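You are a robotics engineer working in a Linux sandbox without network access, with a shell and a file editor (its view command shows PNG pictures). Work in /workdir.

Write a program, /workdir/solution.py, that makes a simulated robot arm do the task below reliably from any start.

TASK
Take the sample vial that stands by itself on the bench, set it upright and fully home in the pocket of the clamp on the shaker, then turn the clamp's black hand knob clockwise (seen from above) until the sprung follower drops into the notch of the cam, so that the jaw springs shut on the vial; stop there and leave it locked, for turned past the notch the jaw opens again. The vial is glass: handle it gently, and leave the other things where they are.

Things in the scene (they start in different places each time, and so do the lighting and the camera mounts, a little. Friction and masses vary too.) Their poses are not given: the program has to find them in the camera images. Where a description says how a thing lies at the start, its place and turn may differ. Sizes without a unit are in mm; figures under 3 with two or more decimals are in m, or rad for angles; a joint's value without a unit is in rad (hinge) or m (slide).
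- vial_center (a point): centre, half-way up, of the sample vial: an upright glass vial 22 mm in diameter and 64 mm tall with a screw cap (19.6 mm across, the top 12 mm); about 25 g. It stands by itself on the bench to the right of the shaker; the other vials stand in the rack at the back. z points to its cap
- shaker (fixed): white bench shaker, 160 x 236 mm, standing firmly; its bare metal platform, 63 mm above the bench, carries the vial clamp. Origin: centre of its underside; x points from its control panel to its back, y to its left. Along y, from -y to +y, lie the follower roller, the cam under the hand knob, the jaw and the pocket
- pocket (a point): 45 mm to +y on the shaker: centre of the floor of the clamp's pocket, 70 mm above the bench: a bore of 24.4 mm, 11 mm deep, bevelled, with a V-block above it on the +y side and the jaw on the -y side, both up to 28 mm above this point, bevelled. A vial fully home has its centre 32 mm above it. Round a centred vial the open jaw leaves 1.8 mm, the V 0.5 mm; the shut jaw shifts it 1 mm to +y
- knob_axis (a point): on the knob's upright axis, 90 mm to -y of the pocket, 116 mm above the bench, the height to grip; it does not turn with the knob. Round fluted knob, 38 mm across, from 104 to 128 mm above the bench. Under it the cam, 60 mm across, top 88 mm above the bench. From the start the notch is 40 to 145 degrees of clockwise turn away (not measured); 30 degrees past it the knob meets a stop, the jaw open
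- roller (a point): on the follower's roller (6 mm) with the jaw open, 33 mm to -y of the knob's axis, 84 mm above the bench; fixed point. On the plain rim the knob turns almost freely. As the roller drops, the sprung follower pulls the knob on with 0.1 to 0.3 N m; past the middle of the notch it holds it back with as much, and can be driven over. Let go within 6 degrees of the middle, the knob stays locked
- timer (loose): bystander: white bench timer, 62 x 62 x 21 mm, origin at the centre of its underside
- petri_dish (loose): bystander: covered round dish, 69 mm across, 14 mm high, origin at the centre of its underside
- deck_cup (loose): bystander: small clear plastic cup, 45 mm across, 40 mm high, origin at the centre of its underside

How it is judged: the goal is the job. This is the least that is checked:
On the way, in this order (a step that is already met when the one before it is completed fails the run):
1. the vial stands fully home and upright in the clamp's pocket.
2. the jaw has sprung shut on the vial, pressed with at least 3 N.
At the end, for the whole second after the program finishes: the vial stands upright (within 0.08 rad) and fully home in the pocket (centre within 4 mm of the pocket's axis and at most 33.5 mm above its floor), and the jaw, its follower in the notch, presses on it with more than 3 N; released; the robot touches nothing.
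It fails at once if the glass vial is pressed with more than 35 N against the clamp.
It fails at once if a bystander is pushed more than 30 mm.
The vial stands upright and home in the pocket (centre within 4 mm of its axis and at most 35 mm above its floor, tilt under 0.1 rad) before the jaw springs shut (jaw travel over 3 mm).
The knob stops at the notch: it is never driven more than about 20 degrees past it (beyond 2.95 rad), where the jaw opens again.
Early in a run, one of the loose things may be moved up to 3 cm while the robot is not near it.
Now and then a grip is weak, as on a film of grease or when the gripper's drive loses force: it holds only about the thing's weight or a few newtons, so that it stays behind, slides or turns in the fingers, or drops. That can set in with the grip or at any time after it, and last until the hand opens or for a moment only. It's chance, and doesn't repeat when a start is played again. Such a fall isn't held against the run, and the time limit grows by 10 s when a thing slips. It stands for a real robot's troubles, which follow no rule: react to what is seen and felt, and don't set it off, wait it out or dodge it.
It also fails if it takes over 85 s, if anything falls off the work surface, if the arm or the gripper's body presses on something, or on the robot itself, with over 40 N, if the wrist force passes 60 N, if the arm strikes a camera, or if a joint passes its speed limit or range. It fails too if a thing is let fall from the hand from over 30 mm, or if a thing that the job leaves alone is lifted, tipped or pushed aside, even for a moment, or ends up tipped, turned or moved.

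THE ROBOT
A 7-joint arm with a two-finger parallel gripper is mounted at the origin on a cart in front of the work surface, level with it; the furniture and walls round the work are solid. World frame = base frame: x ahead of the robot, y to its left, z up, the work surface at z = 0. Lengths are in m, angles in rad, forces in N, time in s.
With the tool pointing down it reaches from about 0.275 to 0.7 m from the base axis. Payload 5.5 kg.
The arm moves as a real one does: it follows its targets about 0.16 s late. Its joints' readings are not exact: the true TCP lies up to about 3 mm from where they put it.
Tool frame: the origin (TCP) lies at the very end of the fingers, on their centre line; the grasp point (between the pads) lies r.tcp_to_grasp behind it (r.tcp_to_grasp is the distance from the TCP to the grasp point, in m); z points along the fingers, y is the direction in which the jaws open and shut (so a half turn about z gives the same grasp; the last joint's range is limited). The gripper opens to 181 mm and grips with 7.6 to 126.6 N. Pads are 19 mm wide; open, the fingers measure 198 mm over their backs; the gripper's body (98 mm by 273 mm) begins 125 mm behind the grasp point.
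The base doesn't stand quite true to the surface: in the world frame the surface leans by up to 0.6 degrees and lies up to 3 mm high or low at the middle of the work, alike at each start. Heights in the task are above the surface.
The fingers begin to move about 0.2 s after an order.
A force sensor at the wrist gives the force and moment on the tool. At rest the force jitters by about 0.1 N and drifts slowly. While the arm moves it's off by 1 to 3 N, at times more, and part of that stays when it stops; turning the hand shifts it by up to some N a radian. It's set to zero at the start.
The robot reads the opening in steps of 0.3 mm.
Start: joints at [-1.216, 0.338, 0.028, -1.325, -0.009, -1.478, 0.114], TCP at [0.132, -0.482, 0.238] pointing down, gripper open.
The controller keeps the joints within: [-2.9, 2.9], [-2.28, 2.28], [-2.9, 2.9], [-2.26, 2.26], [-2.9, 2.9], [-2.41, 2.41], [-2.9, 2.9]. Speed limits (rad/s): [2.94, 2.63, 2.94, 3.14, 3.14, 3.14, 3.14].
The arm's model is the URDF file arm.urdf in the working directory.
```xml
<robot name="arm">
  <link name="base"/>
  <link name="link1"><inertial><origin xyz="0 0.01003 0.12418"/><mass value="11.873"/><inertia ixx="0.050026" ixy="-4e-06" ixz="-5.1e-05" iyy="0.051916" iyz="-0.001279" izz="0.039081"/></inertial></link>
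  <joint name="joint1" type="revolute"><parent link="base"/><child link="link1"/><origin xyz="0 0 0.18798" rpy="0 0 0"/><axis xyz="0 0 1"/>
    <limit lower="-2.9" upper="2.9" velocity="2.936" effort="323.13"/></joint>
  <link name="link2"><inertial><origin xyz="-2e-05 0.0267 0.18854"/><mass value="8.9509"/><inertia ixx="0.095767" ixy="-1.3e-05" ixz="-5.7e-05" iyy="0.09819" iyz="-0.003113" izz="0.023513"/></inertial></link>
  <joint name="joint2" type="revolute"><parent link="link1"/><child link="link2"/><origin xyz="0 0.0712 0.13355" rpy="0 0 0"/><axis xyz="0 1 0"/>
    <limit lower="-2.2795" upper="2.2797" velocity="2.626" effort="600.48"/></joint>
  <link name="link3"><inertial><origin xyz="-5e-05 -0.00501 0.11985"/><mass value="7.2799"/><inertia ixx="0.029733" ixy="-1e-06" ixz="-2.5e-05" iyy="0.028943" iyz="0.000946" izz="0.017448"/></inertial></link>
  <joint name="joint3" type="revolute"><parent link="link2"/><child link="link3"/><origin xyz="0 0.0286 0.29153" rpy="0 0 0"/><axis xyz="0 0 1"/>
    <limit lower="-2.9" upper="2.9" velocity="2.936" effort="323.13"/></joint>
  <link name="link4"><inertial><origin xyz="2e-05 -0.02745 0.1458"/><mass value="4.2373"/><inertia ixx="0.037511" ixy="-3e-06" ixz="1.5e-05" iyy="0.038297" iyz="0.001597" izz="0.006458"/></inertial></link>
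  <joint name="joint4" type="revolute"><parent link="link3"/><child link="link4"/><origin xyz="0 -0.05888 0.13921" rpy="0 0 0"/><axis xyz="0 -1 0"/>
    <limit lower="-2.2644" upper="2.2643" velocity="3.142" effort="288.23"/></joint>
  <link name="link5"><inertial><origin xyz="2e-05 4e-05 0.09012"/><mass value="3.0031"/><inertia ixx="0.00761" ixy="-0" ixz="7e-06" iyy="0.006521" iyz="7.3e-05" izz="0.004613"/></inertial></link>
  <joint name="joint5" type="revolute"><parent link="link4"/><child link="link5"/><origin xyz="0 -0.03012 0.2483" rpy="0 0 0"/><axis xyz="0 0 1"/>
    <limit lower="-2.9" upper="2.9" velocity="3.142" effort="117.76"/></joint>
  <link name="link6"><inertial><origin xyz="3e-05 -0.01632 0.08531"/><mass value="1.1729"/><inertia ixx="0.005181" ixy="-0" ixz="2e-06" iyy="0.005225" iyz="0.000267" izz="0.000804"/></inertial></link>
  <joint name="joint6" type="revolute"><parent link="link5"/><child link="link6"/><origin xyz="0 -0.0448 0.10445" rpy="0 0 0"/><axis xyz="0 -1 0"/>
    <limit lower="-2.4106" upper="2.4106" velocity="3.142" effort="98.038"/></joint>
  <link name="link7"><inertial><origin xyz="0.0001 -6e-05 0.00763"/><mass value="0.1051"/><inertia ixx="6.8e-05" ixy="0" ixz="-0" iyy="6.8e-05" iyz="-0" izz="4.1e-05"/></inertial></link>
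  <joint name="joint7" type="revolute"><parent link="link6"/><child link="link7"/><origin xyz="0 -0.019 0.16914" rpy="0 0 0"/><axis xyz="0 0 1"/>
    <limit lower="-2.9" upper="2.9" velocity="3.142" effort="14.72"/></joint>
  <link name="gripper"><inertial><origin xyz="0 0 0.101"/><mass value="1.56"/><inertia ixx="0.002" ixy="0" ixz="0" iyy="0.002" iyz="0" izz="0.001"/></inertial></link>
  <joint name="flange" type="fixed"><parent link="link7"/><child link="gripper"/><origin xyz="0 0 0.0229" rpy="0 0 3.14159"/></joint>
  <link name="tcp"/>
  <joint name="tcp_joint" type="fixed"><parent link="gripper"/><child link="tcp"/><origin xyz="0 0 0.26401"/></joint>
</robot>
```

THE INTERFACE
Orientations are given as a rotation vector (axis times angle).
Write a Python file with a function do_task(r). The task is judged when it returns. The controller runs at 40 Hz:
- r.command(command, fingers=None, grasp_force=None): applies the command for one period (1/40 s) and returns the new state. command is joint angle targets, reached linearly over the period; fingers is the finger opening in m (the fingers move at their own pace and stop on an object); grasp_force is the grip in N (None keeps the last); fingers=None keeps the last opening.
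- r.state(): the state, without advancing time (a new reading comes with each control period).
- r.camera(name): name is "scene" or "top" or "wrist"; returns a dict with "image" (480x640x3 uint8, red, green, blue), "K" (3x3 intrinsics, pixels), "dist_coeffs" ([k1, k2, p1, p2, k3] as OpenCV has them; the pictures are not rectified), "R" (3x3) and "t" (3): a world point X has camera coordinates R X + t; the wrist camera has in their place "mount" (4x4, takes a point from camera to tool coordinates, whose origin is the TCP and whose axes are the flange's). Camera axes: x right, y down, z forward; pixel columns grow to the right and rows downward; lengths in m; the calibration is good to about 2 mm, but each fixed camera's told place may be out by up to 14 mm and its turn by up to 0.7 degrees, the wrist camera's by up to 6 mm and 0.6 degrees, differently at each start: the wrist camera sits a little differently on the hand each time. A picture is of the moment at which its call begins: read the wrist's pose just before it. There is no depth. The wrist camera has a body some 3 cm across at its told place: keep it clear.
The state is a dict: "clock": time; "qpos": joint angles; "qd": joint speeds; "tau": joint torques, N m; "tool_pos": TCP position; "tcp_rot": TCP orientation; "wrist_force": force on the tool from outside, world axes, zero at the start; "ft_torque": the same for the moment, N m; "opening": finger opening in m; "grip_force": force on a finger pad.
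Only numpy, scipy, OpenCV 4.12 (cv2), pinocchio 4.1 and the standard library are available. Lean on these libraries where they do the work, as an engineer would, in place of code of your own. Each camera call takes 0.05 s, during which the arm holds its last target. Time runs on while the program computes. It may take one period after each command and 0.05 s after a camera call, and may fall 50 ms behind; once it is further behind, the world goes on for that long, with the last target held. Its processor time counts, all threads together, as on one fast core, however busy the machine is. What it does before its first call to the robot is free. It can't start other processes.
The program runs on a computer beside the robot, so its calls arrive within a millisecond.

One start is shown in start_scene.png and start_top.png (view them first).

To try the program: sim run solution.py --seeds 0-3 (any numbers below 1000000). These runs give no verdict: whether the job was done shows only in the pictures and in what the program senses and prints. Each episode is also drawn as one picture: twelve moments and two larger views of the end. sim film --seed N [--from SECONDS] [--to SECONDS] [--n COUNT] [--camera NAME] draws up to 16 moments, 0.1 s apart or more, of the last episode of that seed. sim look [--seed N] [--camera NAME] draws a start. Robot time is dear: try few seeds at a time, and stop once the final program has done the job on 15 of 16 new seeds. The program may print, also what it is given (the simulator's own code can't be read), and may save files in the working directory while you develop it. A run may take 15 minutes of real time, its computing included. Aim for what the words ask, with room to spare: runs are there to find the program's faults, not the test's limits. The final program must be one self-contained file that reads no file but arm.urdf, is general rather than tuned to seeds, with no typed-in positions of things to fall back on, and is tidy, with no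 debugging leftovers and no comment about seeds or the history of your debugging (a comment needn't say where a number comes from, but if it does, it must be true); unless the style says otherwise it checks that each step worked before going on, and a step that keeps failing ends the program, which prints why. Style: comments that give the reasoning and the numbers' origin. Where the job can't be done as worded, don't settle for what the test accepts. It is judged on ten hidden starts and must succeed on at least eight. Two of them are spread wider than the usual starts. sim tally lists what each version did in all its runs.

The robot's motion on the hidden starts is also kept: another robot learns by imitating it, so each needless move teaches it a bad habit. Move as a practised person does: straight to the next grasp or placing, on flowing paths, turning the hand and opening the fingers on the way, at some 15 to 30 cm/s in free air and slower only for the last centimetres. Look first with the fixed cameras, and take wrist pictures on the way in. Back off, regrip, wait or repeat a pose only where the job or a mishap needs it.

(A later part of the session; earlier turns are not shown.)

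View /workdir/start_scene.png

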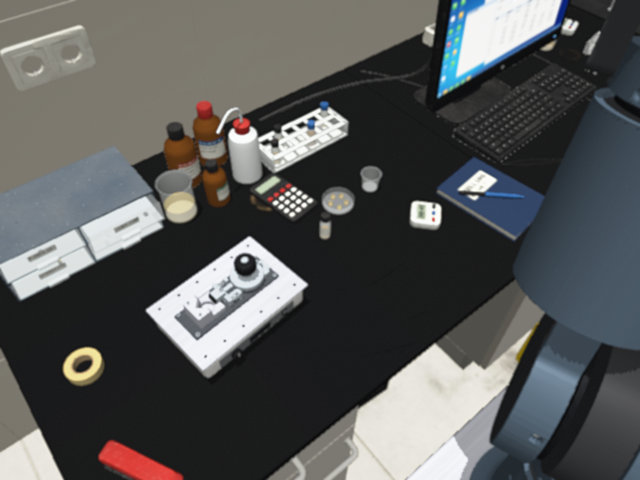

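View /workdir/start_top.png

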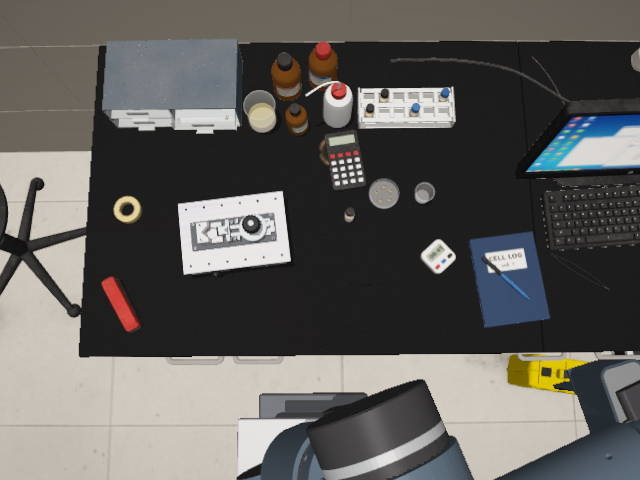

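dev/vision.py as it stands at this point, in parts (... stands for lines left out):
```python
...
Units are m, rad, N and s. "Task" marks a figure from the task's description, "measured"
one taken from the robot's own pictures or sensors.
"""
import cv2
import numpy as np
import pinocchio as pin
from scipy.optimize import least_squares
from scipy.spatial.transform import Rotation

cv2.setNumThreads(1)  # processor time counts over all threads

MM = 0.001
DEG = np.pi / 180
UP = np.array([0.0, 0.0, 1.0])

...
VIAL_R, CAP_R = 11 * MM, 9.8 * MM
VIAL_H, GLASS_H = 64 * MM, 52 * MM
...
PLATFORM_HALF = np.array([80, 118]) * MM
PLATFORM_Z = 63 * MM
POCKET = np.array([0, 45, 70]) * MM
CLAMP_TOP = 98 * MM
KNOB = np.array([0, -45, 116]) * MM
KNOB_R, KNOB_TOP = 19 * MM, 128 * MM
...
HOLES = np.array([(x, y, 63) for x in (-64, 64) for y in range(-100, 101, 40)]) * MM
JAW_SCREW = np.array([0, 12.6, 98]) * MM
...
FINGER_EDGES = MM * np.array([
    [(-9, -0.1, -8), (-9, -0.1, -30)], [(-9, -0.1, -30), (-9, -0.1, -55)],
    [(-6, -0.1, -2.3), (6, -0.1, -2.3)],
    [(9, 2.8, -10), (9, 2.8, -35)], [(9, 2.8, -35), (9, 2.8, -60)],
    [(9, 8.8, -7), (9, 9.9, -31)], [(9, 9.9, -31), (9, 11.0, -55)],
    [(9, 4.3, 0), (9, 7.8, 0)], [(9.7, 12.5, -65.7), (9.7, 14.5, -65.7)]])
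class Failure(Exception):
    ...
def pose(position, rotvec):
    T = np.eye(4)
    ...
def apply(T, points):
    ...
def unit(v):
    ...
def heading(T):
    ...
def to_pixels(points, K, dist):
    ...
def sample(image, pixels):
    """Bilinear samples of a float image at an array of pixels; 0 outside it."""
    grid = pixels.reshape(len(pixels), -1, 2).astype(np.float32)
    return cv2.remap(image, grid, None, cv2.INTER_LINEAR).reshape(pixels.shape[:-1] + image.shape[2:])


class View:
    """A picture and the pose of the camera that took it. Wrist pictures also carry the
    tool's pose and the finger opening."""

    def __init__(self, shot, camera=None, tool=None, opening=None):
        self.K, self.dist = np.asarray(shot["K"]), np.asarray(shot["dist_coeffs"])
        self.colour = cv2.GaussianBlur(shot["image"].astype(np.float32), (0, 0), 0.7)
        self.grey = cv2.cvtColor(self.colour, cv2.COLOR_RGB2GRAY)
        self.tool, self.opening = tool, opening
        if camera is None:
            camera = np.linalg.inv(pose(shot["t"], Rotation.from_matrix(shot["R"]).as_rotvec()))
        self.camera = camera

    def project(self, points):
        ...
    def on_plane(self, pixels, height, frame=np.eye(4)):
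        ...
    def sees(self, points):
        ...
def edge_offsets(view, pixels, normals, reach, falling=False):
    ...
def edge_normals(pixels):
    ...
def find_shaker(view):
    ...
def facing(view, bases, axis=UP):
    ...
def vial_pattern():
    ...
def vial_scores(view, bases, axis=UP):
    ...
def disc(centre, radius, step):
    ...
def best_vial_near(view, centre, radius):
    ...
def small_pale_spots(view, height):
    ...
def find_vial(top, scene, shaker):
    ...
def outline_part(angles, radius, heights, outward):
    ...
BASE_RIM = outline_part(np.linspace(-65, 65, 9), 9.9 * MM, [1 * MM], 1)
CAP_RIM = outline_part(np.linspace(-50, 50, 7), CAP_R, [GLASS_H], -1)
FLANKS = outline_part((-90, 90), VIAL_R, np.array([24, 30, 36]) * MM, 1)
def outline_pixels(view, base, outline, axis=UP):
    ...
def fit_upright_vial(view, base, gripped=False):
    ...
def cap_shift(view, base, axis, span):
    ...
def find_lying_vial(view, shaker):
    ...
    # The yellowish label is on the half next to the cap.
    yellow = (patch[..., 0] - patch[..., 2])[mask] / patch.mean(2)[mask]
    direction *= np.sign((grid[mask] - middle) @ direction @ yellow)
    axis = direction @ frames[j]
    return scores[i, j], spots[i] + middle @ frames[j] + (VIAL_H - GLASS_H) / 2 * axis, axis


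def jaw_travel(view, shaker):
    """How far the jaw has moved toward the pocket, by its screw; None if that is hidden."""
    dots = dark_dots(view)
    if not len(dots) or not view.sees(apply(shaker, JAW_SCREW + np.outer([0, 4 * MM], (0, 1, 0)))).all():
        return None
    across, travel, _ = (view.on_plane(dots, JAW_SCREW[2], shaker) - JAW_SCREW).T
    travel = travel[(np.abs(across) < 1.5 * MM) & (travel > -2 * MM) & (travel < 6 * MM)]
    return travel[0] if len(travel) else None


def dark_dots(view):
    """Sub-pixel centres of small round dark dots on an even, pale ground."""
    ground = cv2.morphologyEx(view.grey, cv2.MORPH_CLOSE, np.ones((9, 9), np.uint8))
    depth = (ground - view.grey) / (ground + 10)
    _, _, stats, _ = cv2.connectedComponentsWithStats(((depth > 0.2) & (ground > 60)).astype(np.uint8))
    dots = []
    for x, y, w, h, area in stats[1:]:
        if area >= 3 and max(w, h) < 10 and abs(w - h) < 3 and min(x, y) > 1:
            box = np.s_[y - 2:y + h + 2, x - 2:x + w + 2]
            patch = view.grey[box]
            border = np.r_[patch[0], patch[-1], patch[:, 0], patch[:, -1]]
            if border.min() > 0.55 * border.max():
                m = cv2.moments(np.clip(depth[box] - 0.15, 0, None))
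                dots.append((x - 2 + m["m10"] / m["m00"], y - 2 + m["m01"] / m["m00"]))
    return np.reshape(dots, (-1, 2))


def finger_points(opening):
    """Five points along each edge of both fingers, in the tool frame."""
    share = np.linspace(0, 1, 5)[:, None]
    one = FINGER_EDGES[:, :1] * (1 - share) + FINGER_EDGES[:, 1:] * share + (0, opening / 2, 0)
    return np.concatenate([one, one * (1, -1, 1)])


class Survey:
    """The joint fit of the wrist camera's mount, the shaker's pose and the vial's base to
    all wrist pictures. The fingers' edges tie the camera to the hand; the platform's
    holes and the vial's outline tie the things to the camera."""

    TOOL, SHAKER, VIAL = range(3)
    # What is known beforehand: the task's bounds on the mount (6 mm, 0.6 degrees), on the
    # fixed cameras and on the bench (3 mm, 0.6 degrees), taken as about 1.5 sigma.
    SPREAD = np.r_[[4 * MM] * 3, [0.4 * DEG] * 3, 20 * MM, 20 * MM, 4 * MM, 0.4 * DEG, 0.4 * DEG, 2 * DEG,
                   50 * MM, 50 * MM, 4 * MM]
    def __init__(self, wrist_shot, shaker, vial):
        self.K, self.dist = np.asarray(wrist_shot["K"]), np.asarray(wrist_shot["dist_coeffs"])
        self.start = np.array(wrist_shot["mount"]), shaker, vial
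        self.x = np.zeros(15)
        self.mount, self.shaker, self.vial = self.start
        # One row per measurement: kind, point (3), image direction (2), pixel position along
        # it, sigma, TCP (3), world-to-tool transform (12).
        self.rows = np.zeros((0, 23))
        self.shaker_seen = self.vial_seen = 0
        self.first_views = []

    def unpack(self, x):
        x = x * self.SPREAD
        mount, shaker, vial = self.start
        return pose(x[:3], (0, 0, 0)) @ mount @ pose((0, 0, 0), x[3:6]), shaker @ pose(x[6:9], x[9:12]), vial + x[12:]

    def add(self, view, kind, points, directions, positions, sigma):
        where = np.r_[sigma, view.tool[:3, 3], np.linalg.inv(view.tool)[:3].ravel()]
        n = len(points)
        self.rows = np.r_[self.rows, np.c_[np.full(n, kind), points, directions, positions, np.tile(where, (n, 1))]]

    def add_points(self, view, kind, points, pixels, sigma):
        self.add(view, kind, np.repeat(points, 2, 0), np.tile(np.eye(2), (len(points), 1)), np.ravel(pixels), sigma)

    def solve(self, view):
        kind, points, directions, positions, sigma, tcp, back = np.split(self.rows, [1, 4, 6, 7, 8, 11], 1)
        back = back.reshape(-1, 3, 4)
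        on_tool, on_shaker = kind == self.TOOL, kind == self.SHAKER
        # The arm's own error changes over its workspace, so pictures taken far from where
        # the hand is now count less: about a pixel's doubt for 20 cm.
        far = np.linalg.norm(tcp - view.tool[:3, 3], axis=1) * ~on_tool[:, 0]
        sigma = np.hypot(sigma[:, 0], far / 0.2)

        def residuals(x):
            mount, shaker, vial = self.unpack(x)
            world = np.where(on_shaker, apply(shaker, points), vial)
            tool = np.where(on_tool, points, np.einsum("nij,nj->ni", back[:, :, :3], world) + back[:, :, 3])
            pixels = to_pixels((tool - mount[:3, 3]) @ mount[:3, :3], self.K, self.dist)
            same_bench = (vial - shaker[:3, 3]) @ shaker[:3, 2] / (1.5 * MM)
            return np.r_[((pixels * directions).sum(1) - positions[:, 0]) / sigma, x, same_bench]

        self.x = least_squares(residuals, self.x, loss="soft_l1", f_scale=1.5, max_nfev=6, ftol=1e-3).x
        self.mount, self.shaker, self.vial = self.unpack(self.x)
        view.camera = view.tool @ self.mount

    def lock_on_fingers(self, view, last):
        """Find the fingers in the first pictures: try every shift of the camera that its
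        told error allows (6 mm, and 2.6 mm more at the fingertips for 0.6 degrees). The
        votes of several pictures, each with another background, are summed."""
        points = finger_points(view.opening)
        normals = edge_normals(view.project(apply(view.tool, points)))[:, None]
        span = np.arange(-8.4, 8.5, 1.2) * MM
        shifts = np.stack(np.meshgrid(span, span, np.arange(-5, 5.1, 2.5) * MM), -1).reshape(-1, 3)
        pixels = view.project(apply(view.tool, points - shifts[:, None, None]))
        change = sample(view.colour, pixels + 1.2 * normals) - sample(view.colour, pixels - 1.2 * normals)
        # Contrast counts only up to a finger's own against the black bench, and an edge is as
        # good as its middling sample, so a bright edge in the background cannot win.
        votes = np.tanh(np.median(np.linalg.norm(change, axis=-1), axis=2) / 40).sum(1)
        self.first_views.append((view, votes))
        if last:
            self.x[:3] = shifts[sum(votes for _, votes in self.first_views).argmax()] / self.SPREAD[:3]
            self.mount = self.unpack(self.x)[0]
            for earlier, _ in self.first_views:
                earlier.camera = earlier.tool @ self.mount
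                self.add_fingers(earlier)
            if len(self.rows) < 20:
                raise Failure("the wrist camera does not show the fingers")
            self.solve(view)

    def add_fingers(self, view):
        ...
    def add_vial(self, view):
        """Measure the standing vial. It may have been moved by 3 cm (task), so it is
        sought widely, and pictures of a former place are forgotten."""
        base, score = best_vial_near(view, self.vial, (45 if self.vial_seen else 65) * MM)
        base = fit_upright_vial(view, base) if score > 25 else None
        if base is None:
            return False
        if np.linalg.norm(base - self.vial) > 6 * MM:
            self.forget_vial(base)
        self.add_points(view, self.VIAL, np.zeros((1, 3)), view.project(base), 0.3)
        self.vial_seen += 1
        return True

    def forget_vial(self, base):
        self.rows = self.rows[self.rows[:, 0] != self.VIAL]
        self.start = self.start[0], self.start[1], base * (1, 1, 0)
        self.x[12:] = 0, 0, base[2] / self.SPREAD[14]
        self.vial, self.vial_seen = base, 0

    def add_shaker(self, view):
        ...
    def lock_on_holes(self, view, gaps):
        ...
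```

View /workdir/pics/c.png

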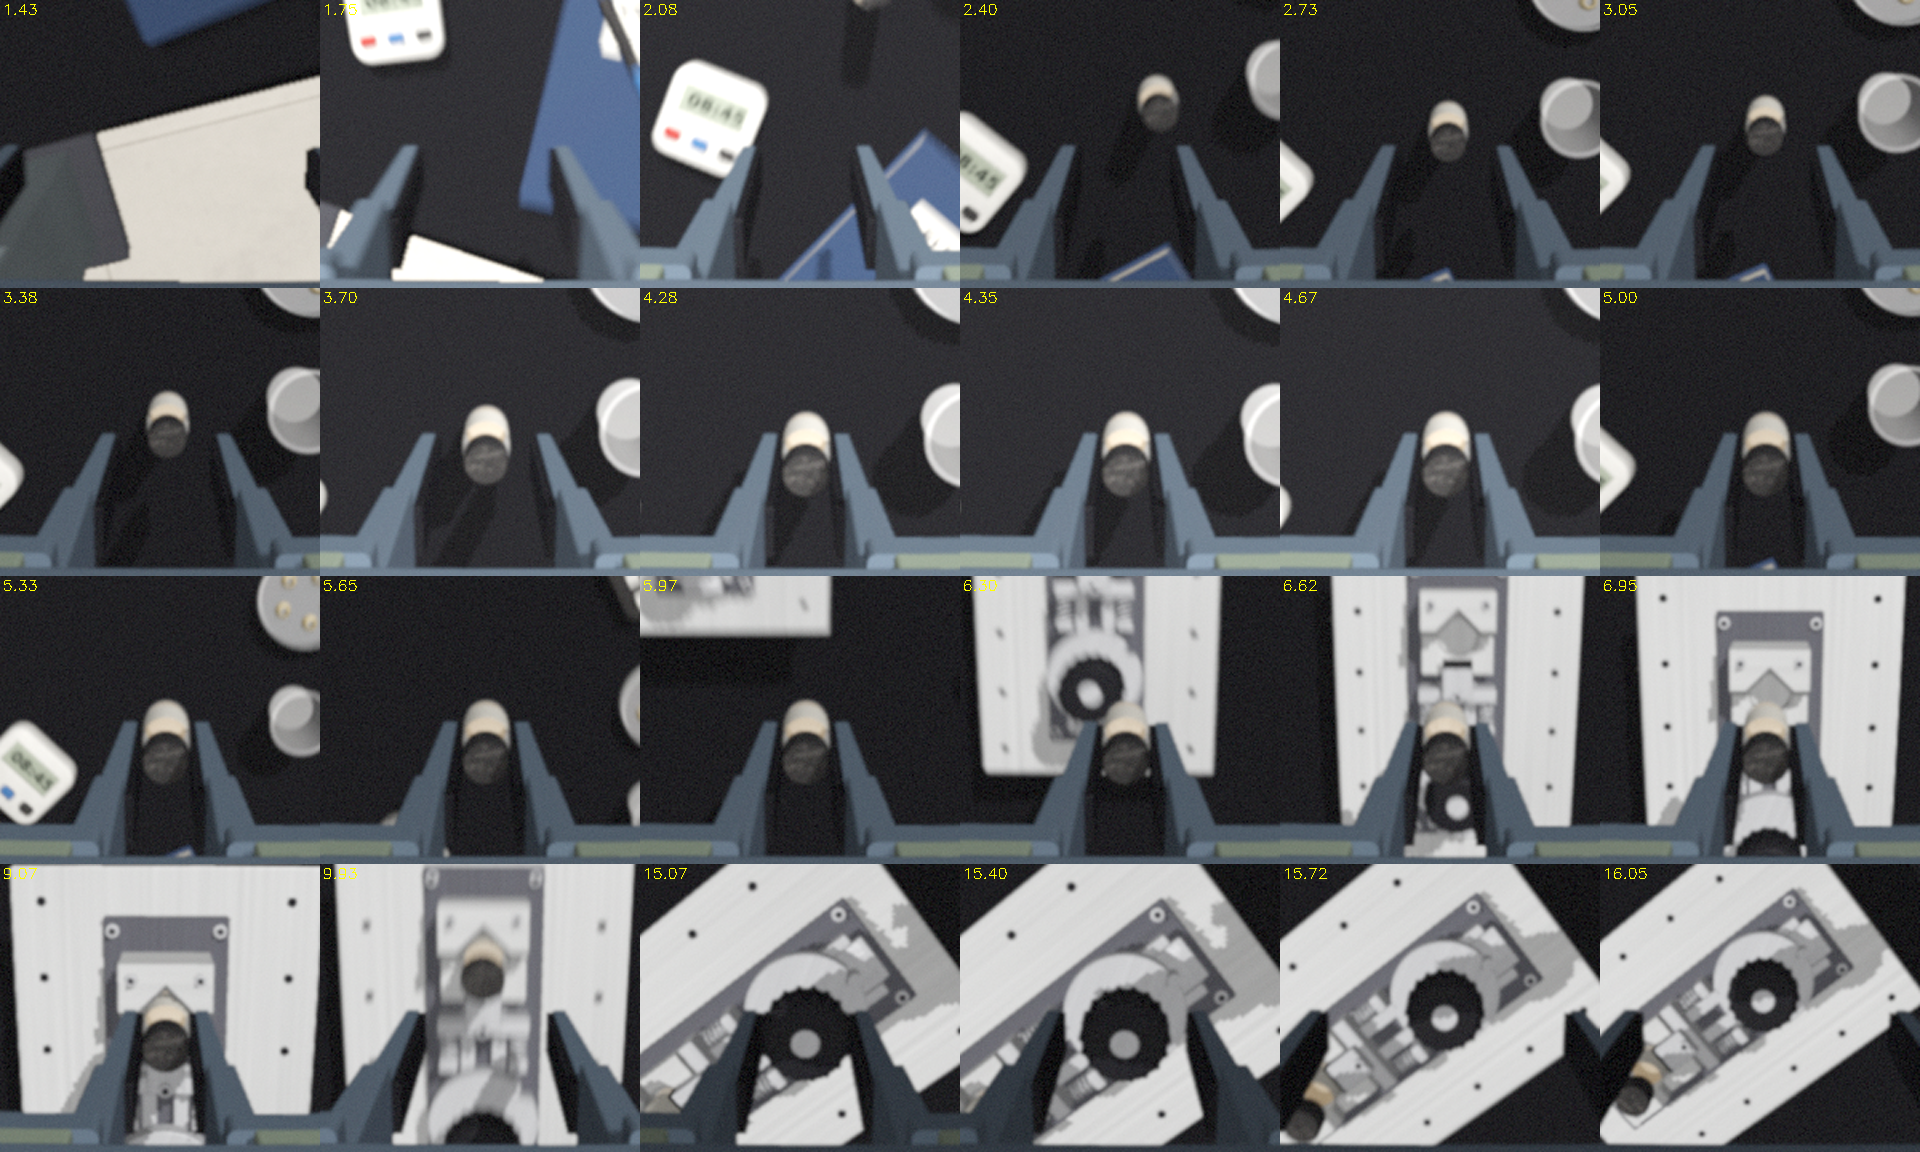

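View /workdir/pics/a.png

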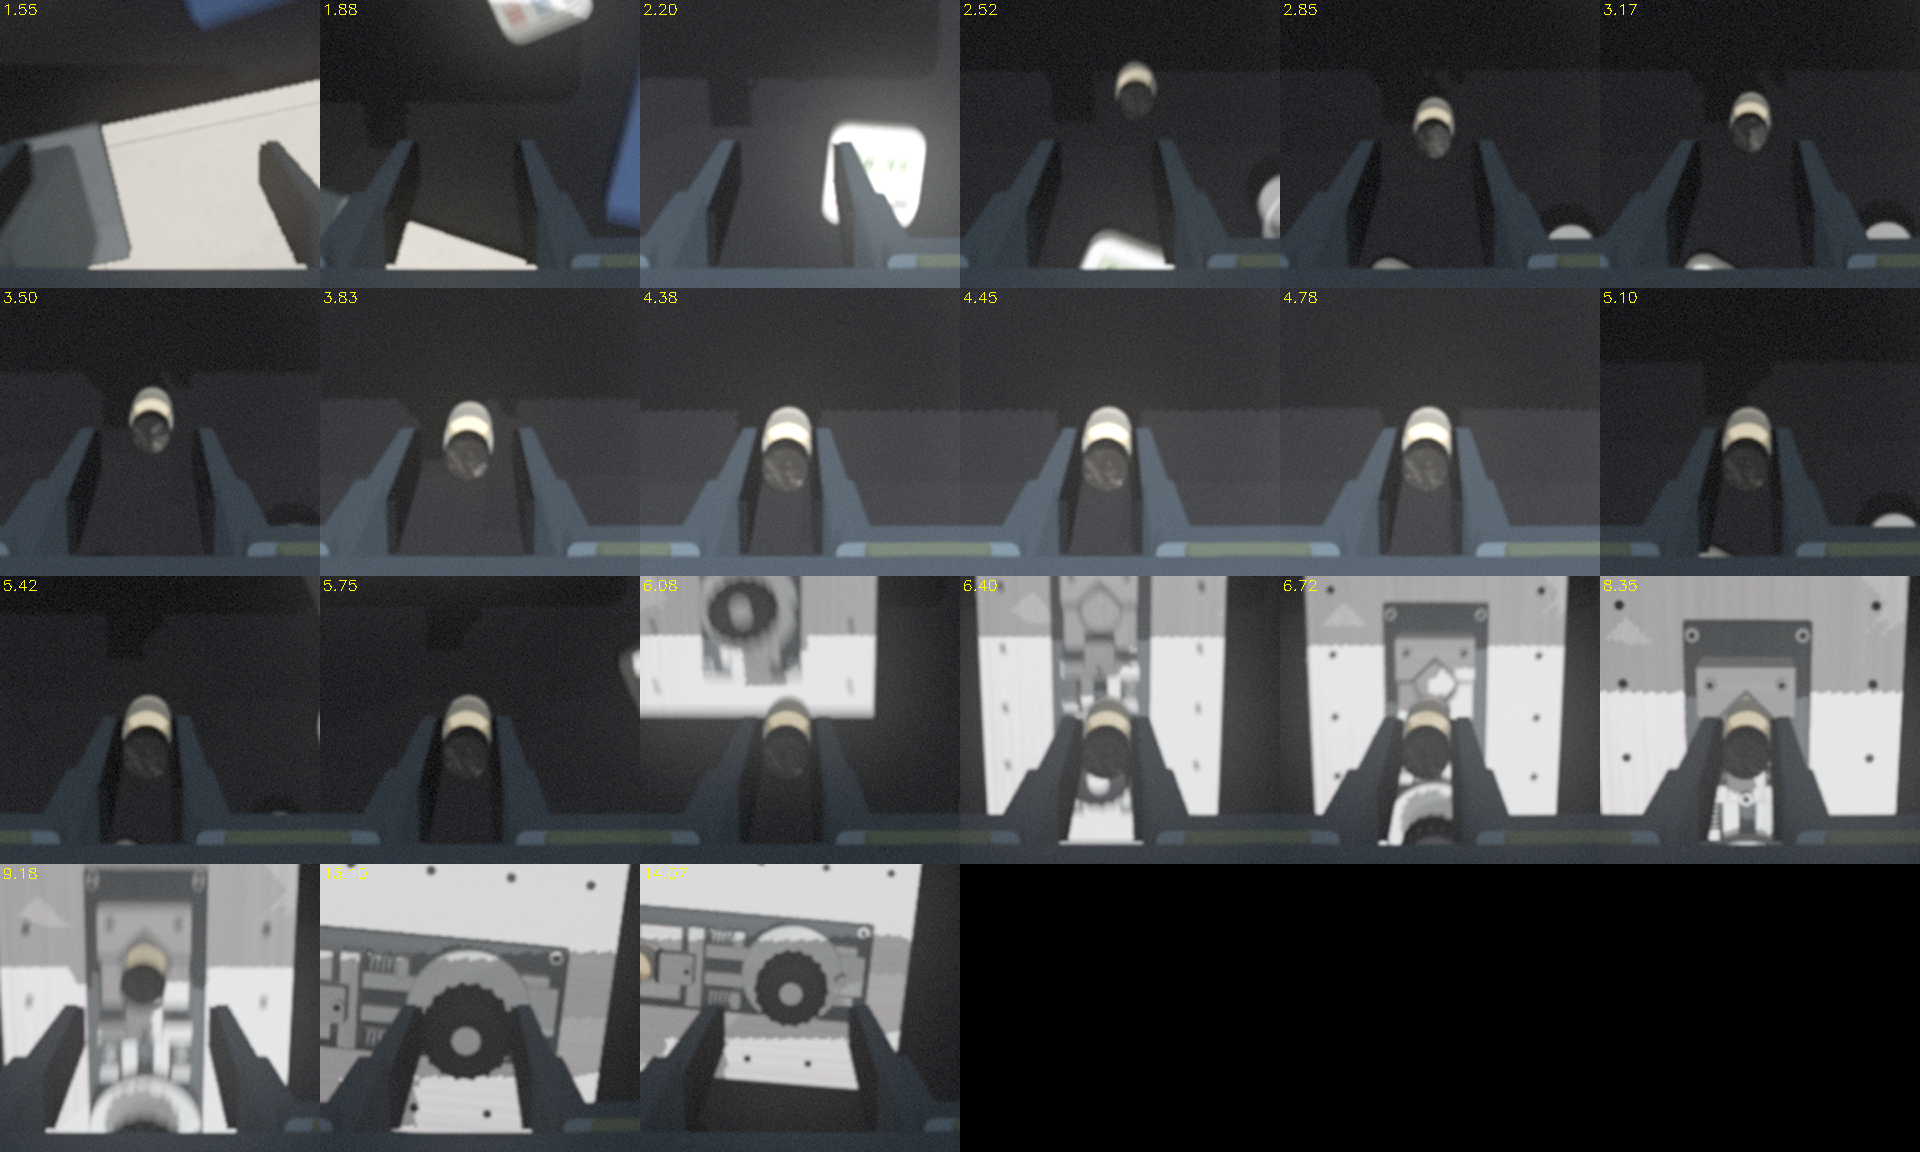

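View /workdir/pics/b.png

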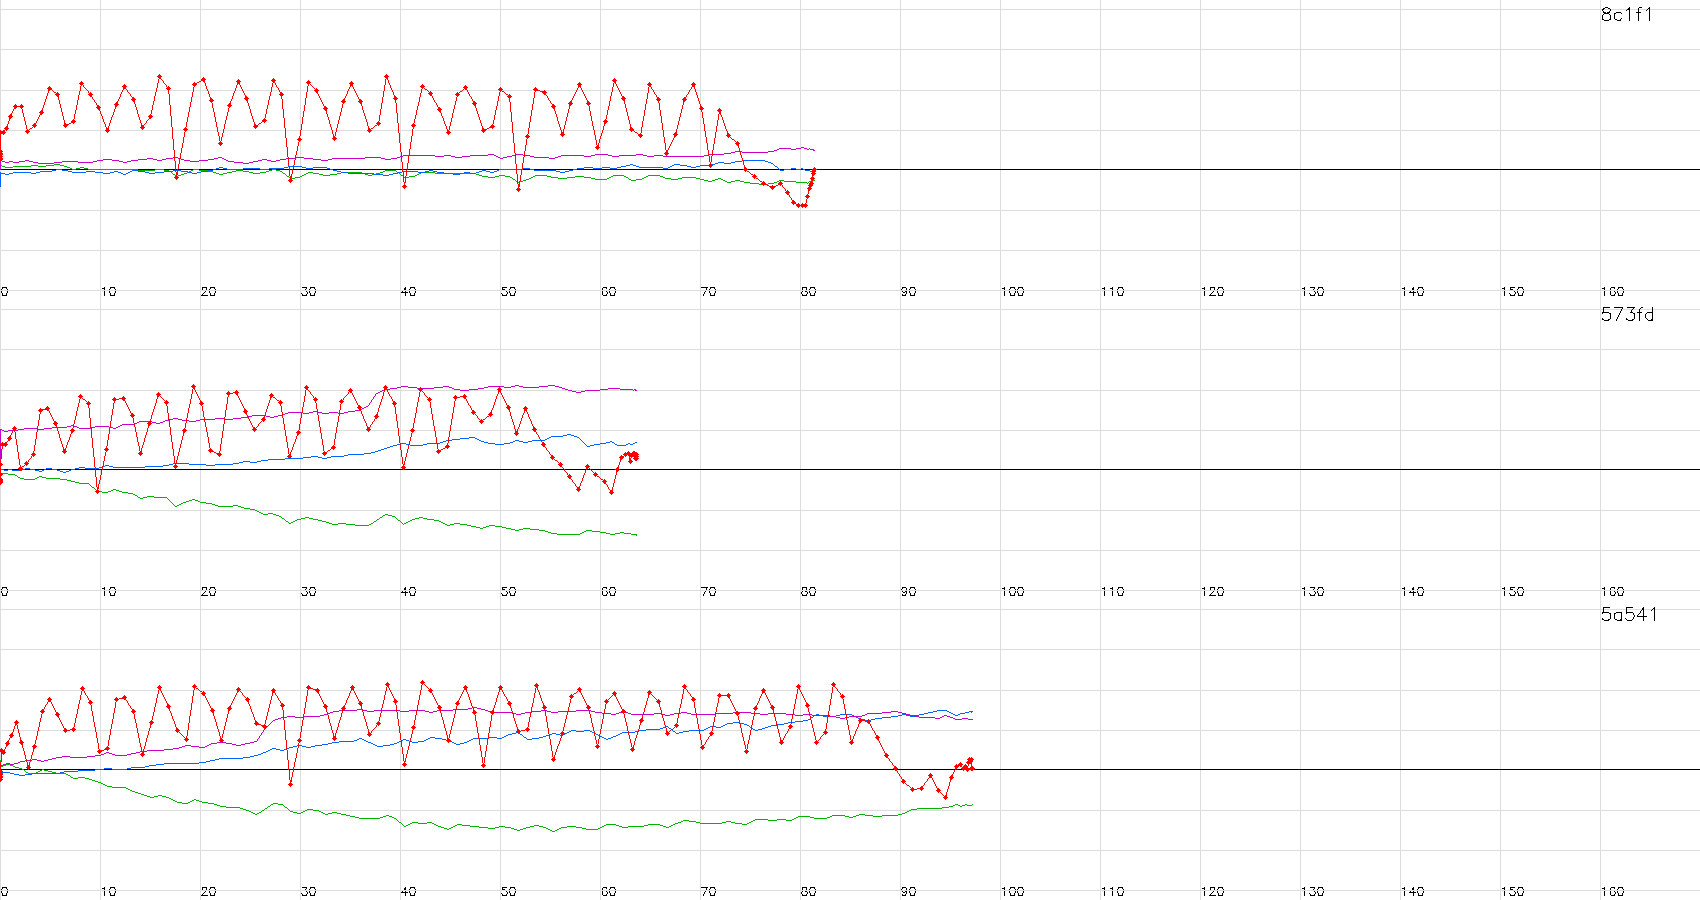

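```bash
cd /workdir; python - <<'E'
s=open('dev/vision.py').read()
s=s.replace('''    tool's pose and the finger opening."""

    def __init__(self, shot, camera=None, tool=None, opening=None):''','''    tool's pose, the rate of change of its inverse, and the finger opening."""

    def __init__(self, shot, mount=None, tool=None, opening=None, drift=np.zeros((4, 4))):''')
s=s.replace('''        self.tool, self.opening = tool, opening
        if camera is None:
            camera = np.linalg.inv(pose(shot["t"], Rotation.from_matrix(shot["R"]).as_rotvec()))
        self.camera = camera
''','''        self.tool, self.opening, self.drift = tool, opening, drift
        if tool is None:
            self.camera = np.linalg.inv(pose(shot["t"], pin.log3(np.asarray(shot["R"]))))
        else:
            self.to_tool = np.linalg.inv(tool)
            self.place(mount, 0.0)

    def place(self, mount, age):
        """Set the poses for a mount, and for a picture that is age seconds old."""
        self.tool = np.linalg.inv(self.to_tool - age * self.drift)
        self.camera = self.tool @ mount
''').replace("from scipy.spatial.transform import Rotation\n","")
s=s.replace('''    holes and the vial's outline tie the things to the camera."""''','''    holes and the vial's outline tie the things to the camera. In dim light the exposure is
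    long, and a moving hand's picture shows where it was some 10 ms before (measured), so
    that age is fitted too."""''')
s=s.replace("50 * MM, 50 * MM, 4 * MM]","50 * MM, 50 * MM, 4 * MM, 0.01]").replace("self.x = np.zeros(15)","self.x = np.zeros(len(self.SPREAD))")
s=s.replace("        self.mount, self.shaker, self.vial = self.start\n","        self.mount, self.shaker, self.vial, self.age = self.unpack(self.x)\n")
s=s.replace('''it, sigma, TCP (3), world-to-tool transform (12).
        self.rows = np.zeros((0, 23))''','''it, sigma, TCP (3), world-to-tool transform (12) and its rate of change (12).
        self.rows = np.zeros((0, 35))''')
s=s.replace("        return pose(x[:3], (0, 0, 0)) @ mount @ pose((0, 0, 0), x[3:6]), shaker @ pose(x[6:9], x[9:12]), vial + x[12:]","        mount = pose(x[:3], (0, 0, 0)) @ mount @ pose((0, 0, 0), x[3:6])\n        return mount, shaker @ pose(x[6:9], x[9:12]), vial + x[12:15], x[15]")
s=s.replace("np.linalg.inv(view.tool)[:3].ravel()]","view.to_tool[:3].ravel(), view.drift[:3].ravel()]")
s=s.replace('''sigma):
        self.add(view, kind, np.repeat''','''sigma):
        # A smeared point is less sure: by what it moves in 3 ms, at about 1 px to the mm.
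        where = apply(self.shaker, points.mean(0)) if kind == self.SHAKER else self.vial
        sigma = np.hypot(sigma, 0.003 * np.linalg.norm(apply(view.drift, where)) / MM)
        self.add(view, kind, np.repeat''')
s=s.replace('''tcp, back = np.split(self.rows, [1, 4, 6, 7, 8, 11], 1)
        back = back.reshape(-1, 3, 4)
''','''tcp, to_tool, drift = np.split(self.rows, [1, 4, 6, 7, 8, 11, 23], 1)
''').replace('''            mount, shaker, vial = self.unpack(x)
''','''            mount, shaker, vial, age = self.unpack(x)
            back = (to_tool - age * drift).reshape(-1, 3, 4)
''').replace('''        self.mount, self.shaker, self.vial = self.unpack(self.x)
        view.camera = view.tool @ self.mount
''','''        self.mount, self.shaker, self.vial, self.age = self.unpack(self.x)
        view.place(self.mount, self.age)
''').replace("earlier.camera = earlier.tool @ self.mount","earlier.place(self.mount, 0.0)").replace("self.x[12:] = 0, 0,","self.x[12:15] = 0, 0,")
s=s.replace("if np.linalg.norm(base - self.vial) > 6 * MM:","if np.linalg.norm(base - self.vial) > 8 * MM:")
a=s.index("def jaw_travel"); b=s.index("def dark_dots")
s=s[:a]+'''def jaw_travel(view, shaker):
    """How far the jaw has moved toward the pocket, by the dark socket of its screw; None if
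    that is hidden or cannot be made out."""
    across, travel = np.meshgrid(np.arange(-0.8, 0.9, 0.4) * MM, np.arange(-2, 6, 0.2) * MM)
    centres = JAW_SCREW + np.stack([across, travel, 0 * travel], -1).reshape(-1, 3)
    if not view.sees(apply(shaker, centres)).all():
        return None
    turn = np.arange(8) * np.pi / 4
    ring = 2.2 * MM * np.c_[np.cos(turn), np.sin(turn), 0 * turn]
    socket = sample(view.grey, view.project(apply(shaker, centres)))
    head = sample(view.grey, view.project(apply(shaker, centres[:, None] + ring)))
    # Darker than its surroundings on every side, which the edge of a shadow is not.
    depth = (head.min(1) - socket) / (head.min(1) + 10)
    return travel.ravel()[depth.argmax()] if depth.max() > 0.08 else None


'''+s[b:]
open('dev/vision.py','w').write(s)
E
cat > dev/t5.py <<'E'
from vision import *
import pickle,sys,glob
np.set_printoptions(precision=2,suppress=True,linewidth=220)
for f in sorted(glob.glob('data/run_*.pkl')):
  shots,log=pickle.load(open(f,'rb')); L={round(s['clock']*40):s for q,_,s in log}
  top,scene=View(shots[0][2]),View(shots[1][2]); S=find_shaker(top); v=find_vial(top,scene,S); sv=Survey(shots[2][2],S,v); got=False; J=[]; pre=None; PK=[]
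  for i,(n,s,c) in enumerate(shots[2:]):
    T=pose(s['tool_pos'],s['tcp_rot']); k=round(s['clock']*40); p=L.get(k-1,s); d=(np.linalg.inv(T)-np.linalg.inv(pose(p['tool_pos'],p['tcp_rot'])))*40
    w=View(c,sv.mount,T,s['opening'],d); w.place(sv.mount,sv.age)
    if i<3: sv.lock_on_fingers(w,i==2); continue
    got|=s['grip_force']>1
    if s['grip_force']<1 and abs(L.get(k-3,s)['opening']-s['opening'])<4e-4: sv.add_fingers(w)
    if not got: sv.add_vial(w)
    if pre is None and s['grip_force']>1 and 0.09<T[2,3]<.11 and T[1,3]>.1: pre=(sv.shaker[:3,3]*1e3,sv.vial[2]*1e3,sv.age*1e3,sv.x[:3]*4)
    sv.add_shaker(w); sv.solve(w)
    if pre is not None: j=jaw_travel(w,sv.shaker); J.append(np.nan if j is None else j*1e3)
  print(f[9:14],pre and (pre[0],round(pre[1],1),round(pre[2],1),pre[3]),'| final d',sv.shaker[:3,3]*1e3-pre[0],round(sv.age*1e3,1),np.array(J))
print()
for f in sorted(glob.glob('data/run_*.pkl')):
  shots,log=pickle.load(open(f,'rb'))
  I=[i for i,(q,_,s) in enumerate(log) if s['grip_force']>.5 and 0.033<s['opening']<.042]
  z=np.mean([log[i][2]['ft_torque'][2] for i in range(I[0]-11,I[0]-1)]); a=np.maximum.accumulate([log[i][2]['qpos'][6] for i in I])/DEG; a-=a[0]; d=np.array([log[i][2]['ft_torque'][2] for i in I])-z
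  rim=d[(a>5)&(a<20)].mean(); sm=np.array([np.interp(x-np.linspace(0,3.75,16,endpoint=False),a,d).mean() for x in a])
  last=a>a[-1]-6; m=np.where(last&(d<-.02))[0][-1]; free=a[m]
  out=[]
  for th in(.05,.06,.07,.08):
    j=np.where((a>20)&(sm<rim-th))[0][0]; x=np.interp(-(rim-th),-sm[j-1:j+1],a[j-1:j+1]); out.append(free-x)
  print(f[9:14],np.array(out),'rim dip',(rim-sm[(a>6)&(a<a[-1]-14)].min()).round(3),'peak',(d[a>20].max()/d[(a>5)&(a<20)].max()).round(2),'stop-free',(a[-1]-free).round(1))
E
python dev/t5.py
```

```text
03a67 (array([575.03, 199.75,  -2.29]), np.float64(-1.7), np.float64(-1.3), array([-2.15,  2.88, -0.07])) | final d [ 0.13 -0.6   0.26] -1.6 [-0.6 -0.4  nan  nan  3.2  3. ]
0c8dc (array([536.06, 173.87,  -1.69]), np.float64(-1.6), np.float64(-1.1), array([-6.6 , -1.33, -3.72])) | final d [-0.29 -0.77  0.34] -1.8 [-0.6 -0.6  3.   2.8]
31c02 (array([549.49, 126.84,  -2.8 ]), np.float64(-2.2), np.float64(2.7), array([ 3.65, -0.07, -0.86])) | final d [0.16 0.19 0.28] 1.7 [-0.8 -0.6  3.2  3.2]
573fd (array([535.21, 106.43,  -2.21]), np.float64(-1.7), np.float64(3.5), array([-0.57, -1.71,  1.63])) | final d [-0.14 -0.21  0.23] 2.6 [-0.4 -0.8  3.   2.8]
5a541 (array([583.73, 128.87,  -2.87]), np.float64(-2.3), np.float64(2.3), array([0.06, 2.46, 0.95])) | final d [-0.08 -0.26  0.62] 1.8 [-0.2 -0.8  3.2  3. ]
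61b15 (array([599.04, 153.73,  -2.84]), np.float64(-1.8), np.float64(-1.6), array([ 2.24,  3.69, -3.18])) | final d [ 0.12 -0.16  0.29] -2.0 [-0.6 -0.6  3.2  3. ]
88e02 (array([567.18, 205.5 ,  -2.8 ]), np.float64(-2.1), np.float64(-1.7), array([1.18, 3.97, 0.48])) | final d [-0.05 -0.1   0.37] -2.2 [-0.4 -0.8  nan  nan  3.2  3. ]
8b7bb (array([566.05, 183.21,  -2.29]), np.float64(-1.6), np.float64(-1.9), array([-1.26, -1.47,  3.43])) | final d [-0.16 -0.5   0.32] -1.9 [-0.8 -0.8  3.   3.2]
8c1f1 (array([568.98, 180.5 ,  -2.67]), np.float64(-2.1), np.float64(-0.7), array([-0.58, -2.02,  2.43])) | final d [ 0.08 -0.59  0.4 ] -1.5 [-0.4 -0.6  2.8  3. ]
91828 (array([575.72, 123.93,  -2.38]), np.float64(-1.4), np.float64(-2.3), array([ 2.31, -2.15,  1.37])) | final d [-0.02 -0.22  0.41] -2.3 [-0.6 -0.8  3.   2.8]
9bc05 (array([589.74, 134.66,  -2.7 ]), np.float64(-1.4), np.float64(-2.3), array([ 1.9 , -1.7 ,  0.94])) | final d [-0.32 -0.07  0.28] -2.3 [-0.4 -0.8  3.6  3.2]
a102c (array([540.56, 151.21,  -2.69]), np.float64(-0.8), np.float64(7.5), array([ 3.39, -0.51, -2.16])) | final d [-0.09 -0.32  0.37] 8.0 [-0.6  nan  nan  nan  3.2  3.2]
a1254 (array([548.69, 205.64,  -2.22]), np.float64(-1.9), np.float64(-1.5), array([-3.24, -0.01,  2.85])) | final d [ 0.22 -0.58  0.27] -1.7 [-0.6 -0.8  nan  nan  3.2  3.4]
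a34e2 (array([592.53, 103.36,  -2.61]), np.float64(-1.4), np.float64(-0.5), array([-1.81, -0.13,  1.84])) | final d [0.33 0.14 0.24] -1.3 [-0.6 -0.4  3.4  3.2]
cb53d (array([580.04, 190.48,  -1.79]), np.float64(-1.0), np.float64(4.4), array([-3.1 ,  5.4 ,  2.53])) | final d [-0.23 -1.07 -0.32] 10.8 [-0.2  nan  3.2  2.8]
dfcc6 (array([546.42, 207.76,  -2.19]), np.float64(-1.6), np.float64(-1.4), array([-3.62,  0.8 , -5.87])) | final d [ 0.14 -0.61  0.42] -2.0 [-0.8 -0.6  3.   2.8]

03a67 [5.97 5.65 5.33 5.05] rim dip 0.03 peak 1.01 stop-free 1.7
0c8dc [6.07 5.76 5.43 5.08] rim dip 0.027 peak 0.94 stop-free 2.0
31c02 [5.23 4.91 4.65 4.39] rim dip 0.02 peak 1.07 stop-free 2.6
573fd [4.83 4.56 4.29 4.01] rim dip 0.023 peak 0.99 stop-free 2.6
5a541 [6.01 5.58 5.31 5.04] rim dip 0.028 peak 1.05 stop-free 2.1
61b15 [5.01 4.73 4.46 4.18] rim dip 0.023 peak 1.12 stop-free 2.6
88e02 [5.91 5.5  5.09 4.81] rim dip 0.036 peak 1.18 stop-free 2.6
8b7bb [5.82 5.42 5.13 4.83] rim dip 0.032 peak 1.07 stop-free 2.1
8c1f1 [8.17 7.86 7.42 6.94] rim dip 0.047 peak 1.0 stop-free 0.0
91828 [6.75 6.28 5.75 5.39] rim dip 0.022 peak 1.04 stop-free 1.3
9bc05 [5.53 5.09 4.78 4.47] rim dip 0.036 peak 1.03 stop-free 2.7
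a102c [6.43 5.97 5.65 5.34] rim dip 0.018 peak 1.09 stop-free 1.6
a1254 [5.55 5.24 4.94 4.66] rim dip 0.034 peak 1.08 stop-free 2.0
a34e2 [6.7  5.96 5.44 5.09] rim dip 0.035 peak 1.03 stop-free 2.1
cb53d [6.   5.59 5.06 4.64] rim dip 0.038 peak 1.07 stop-free 2.0
dfcc6 [5.94 5.49 5.05 4.68] rim dip 0.034 peak 0.97 stop-free 2.1
```

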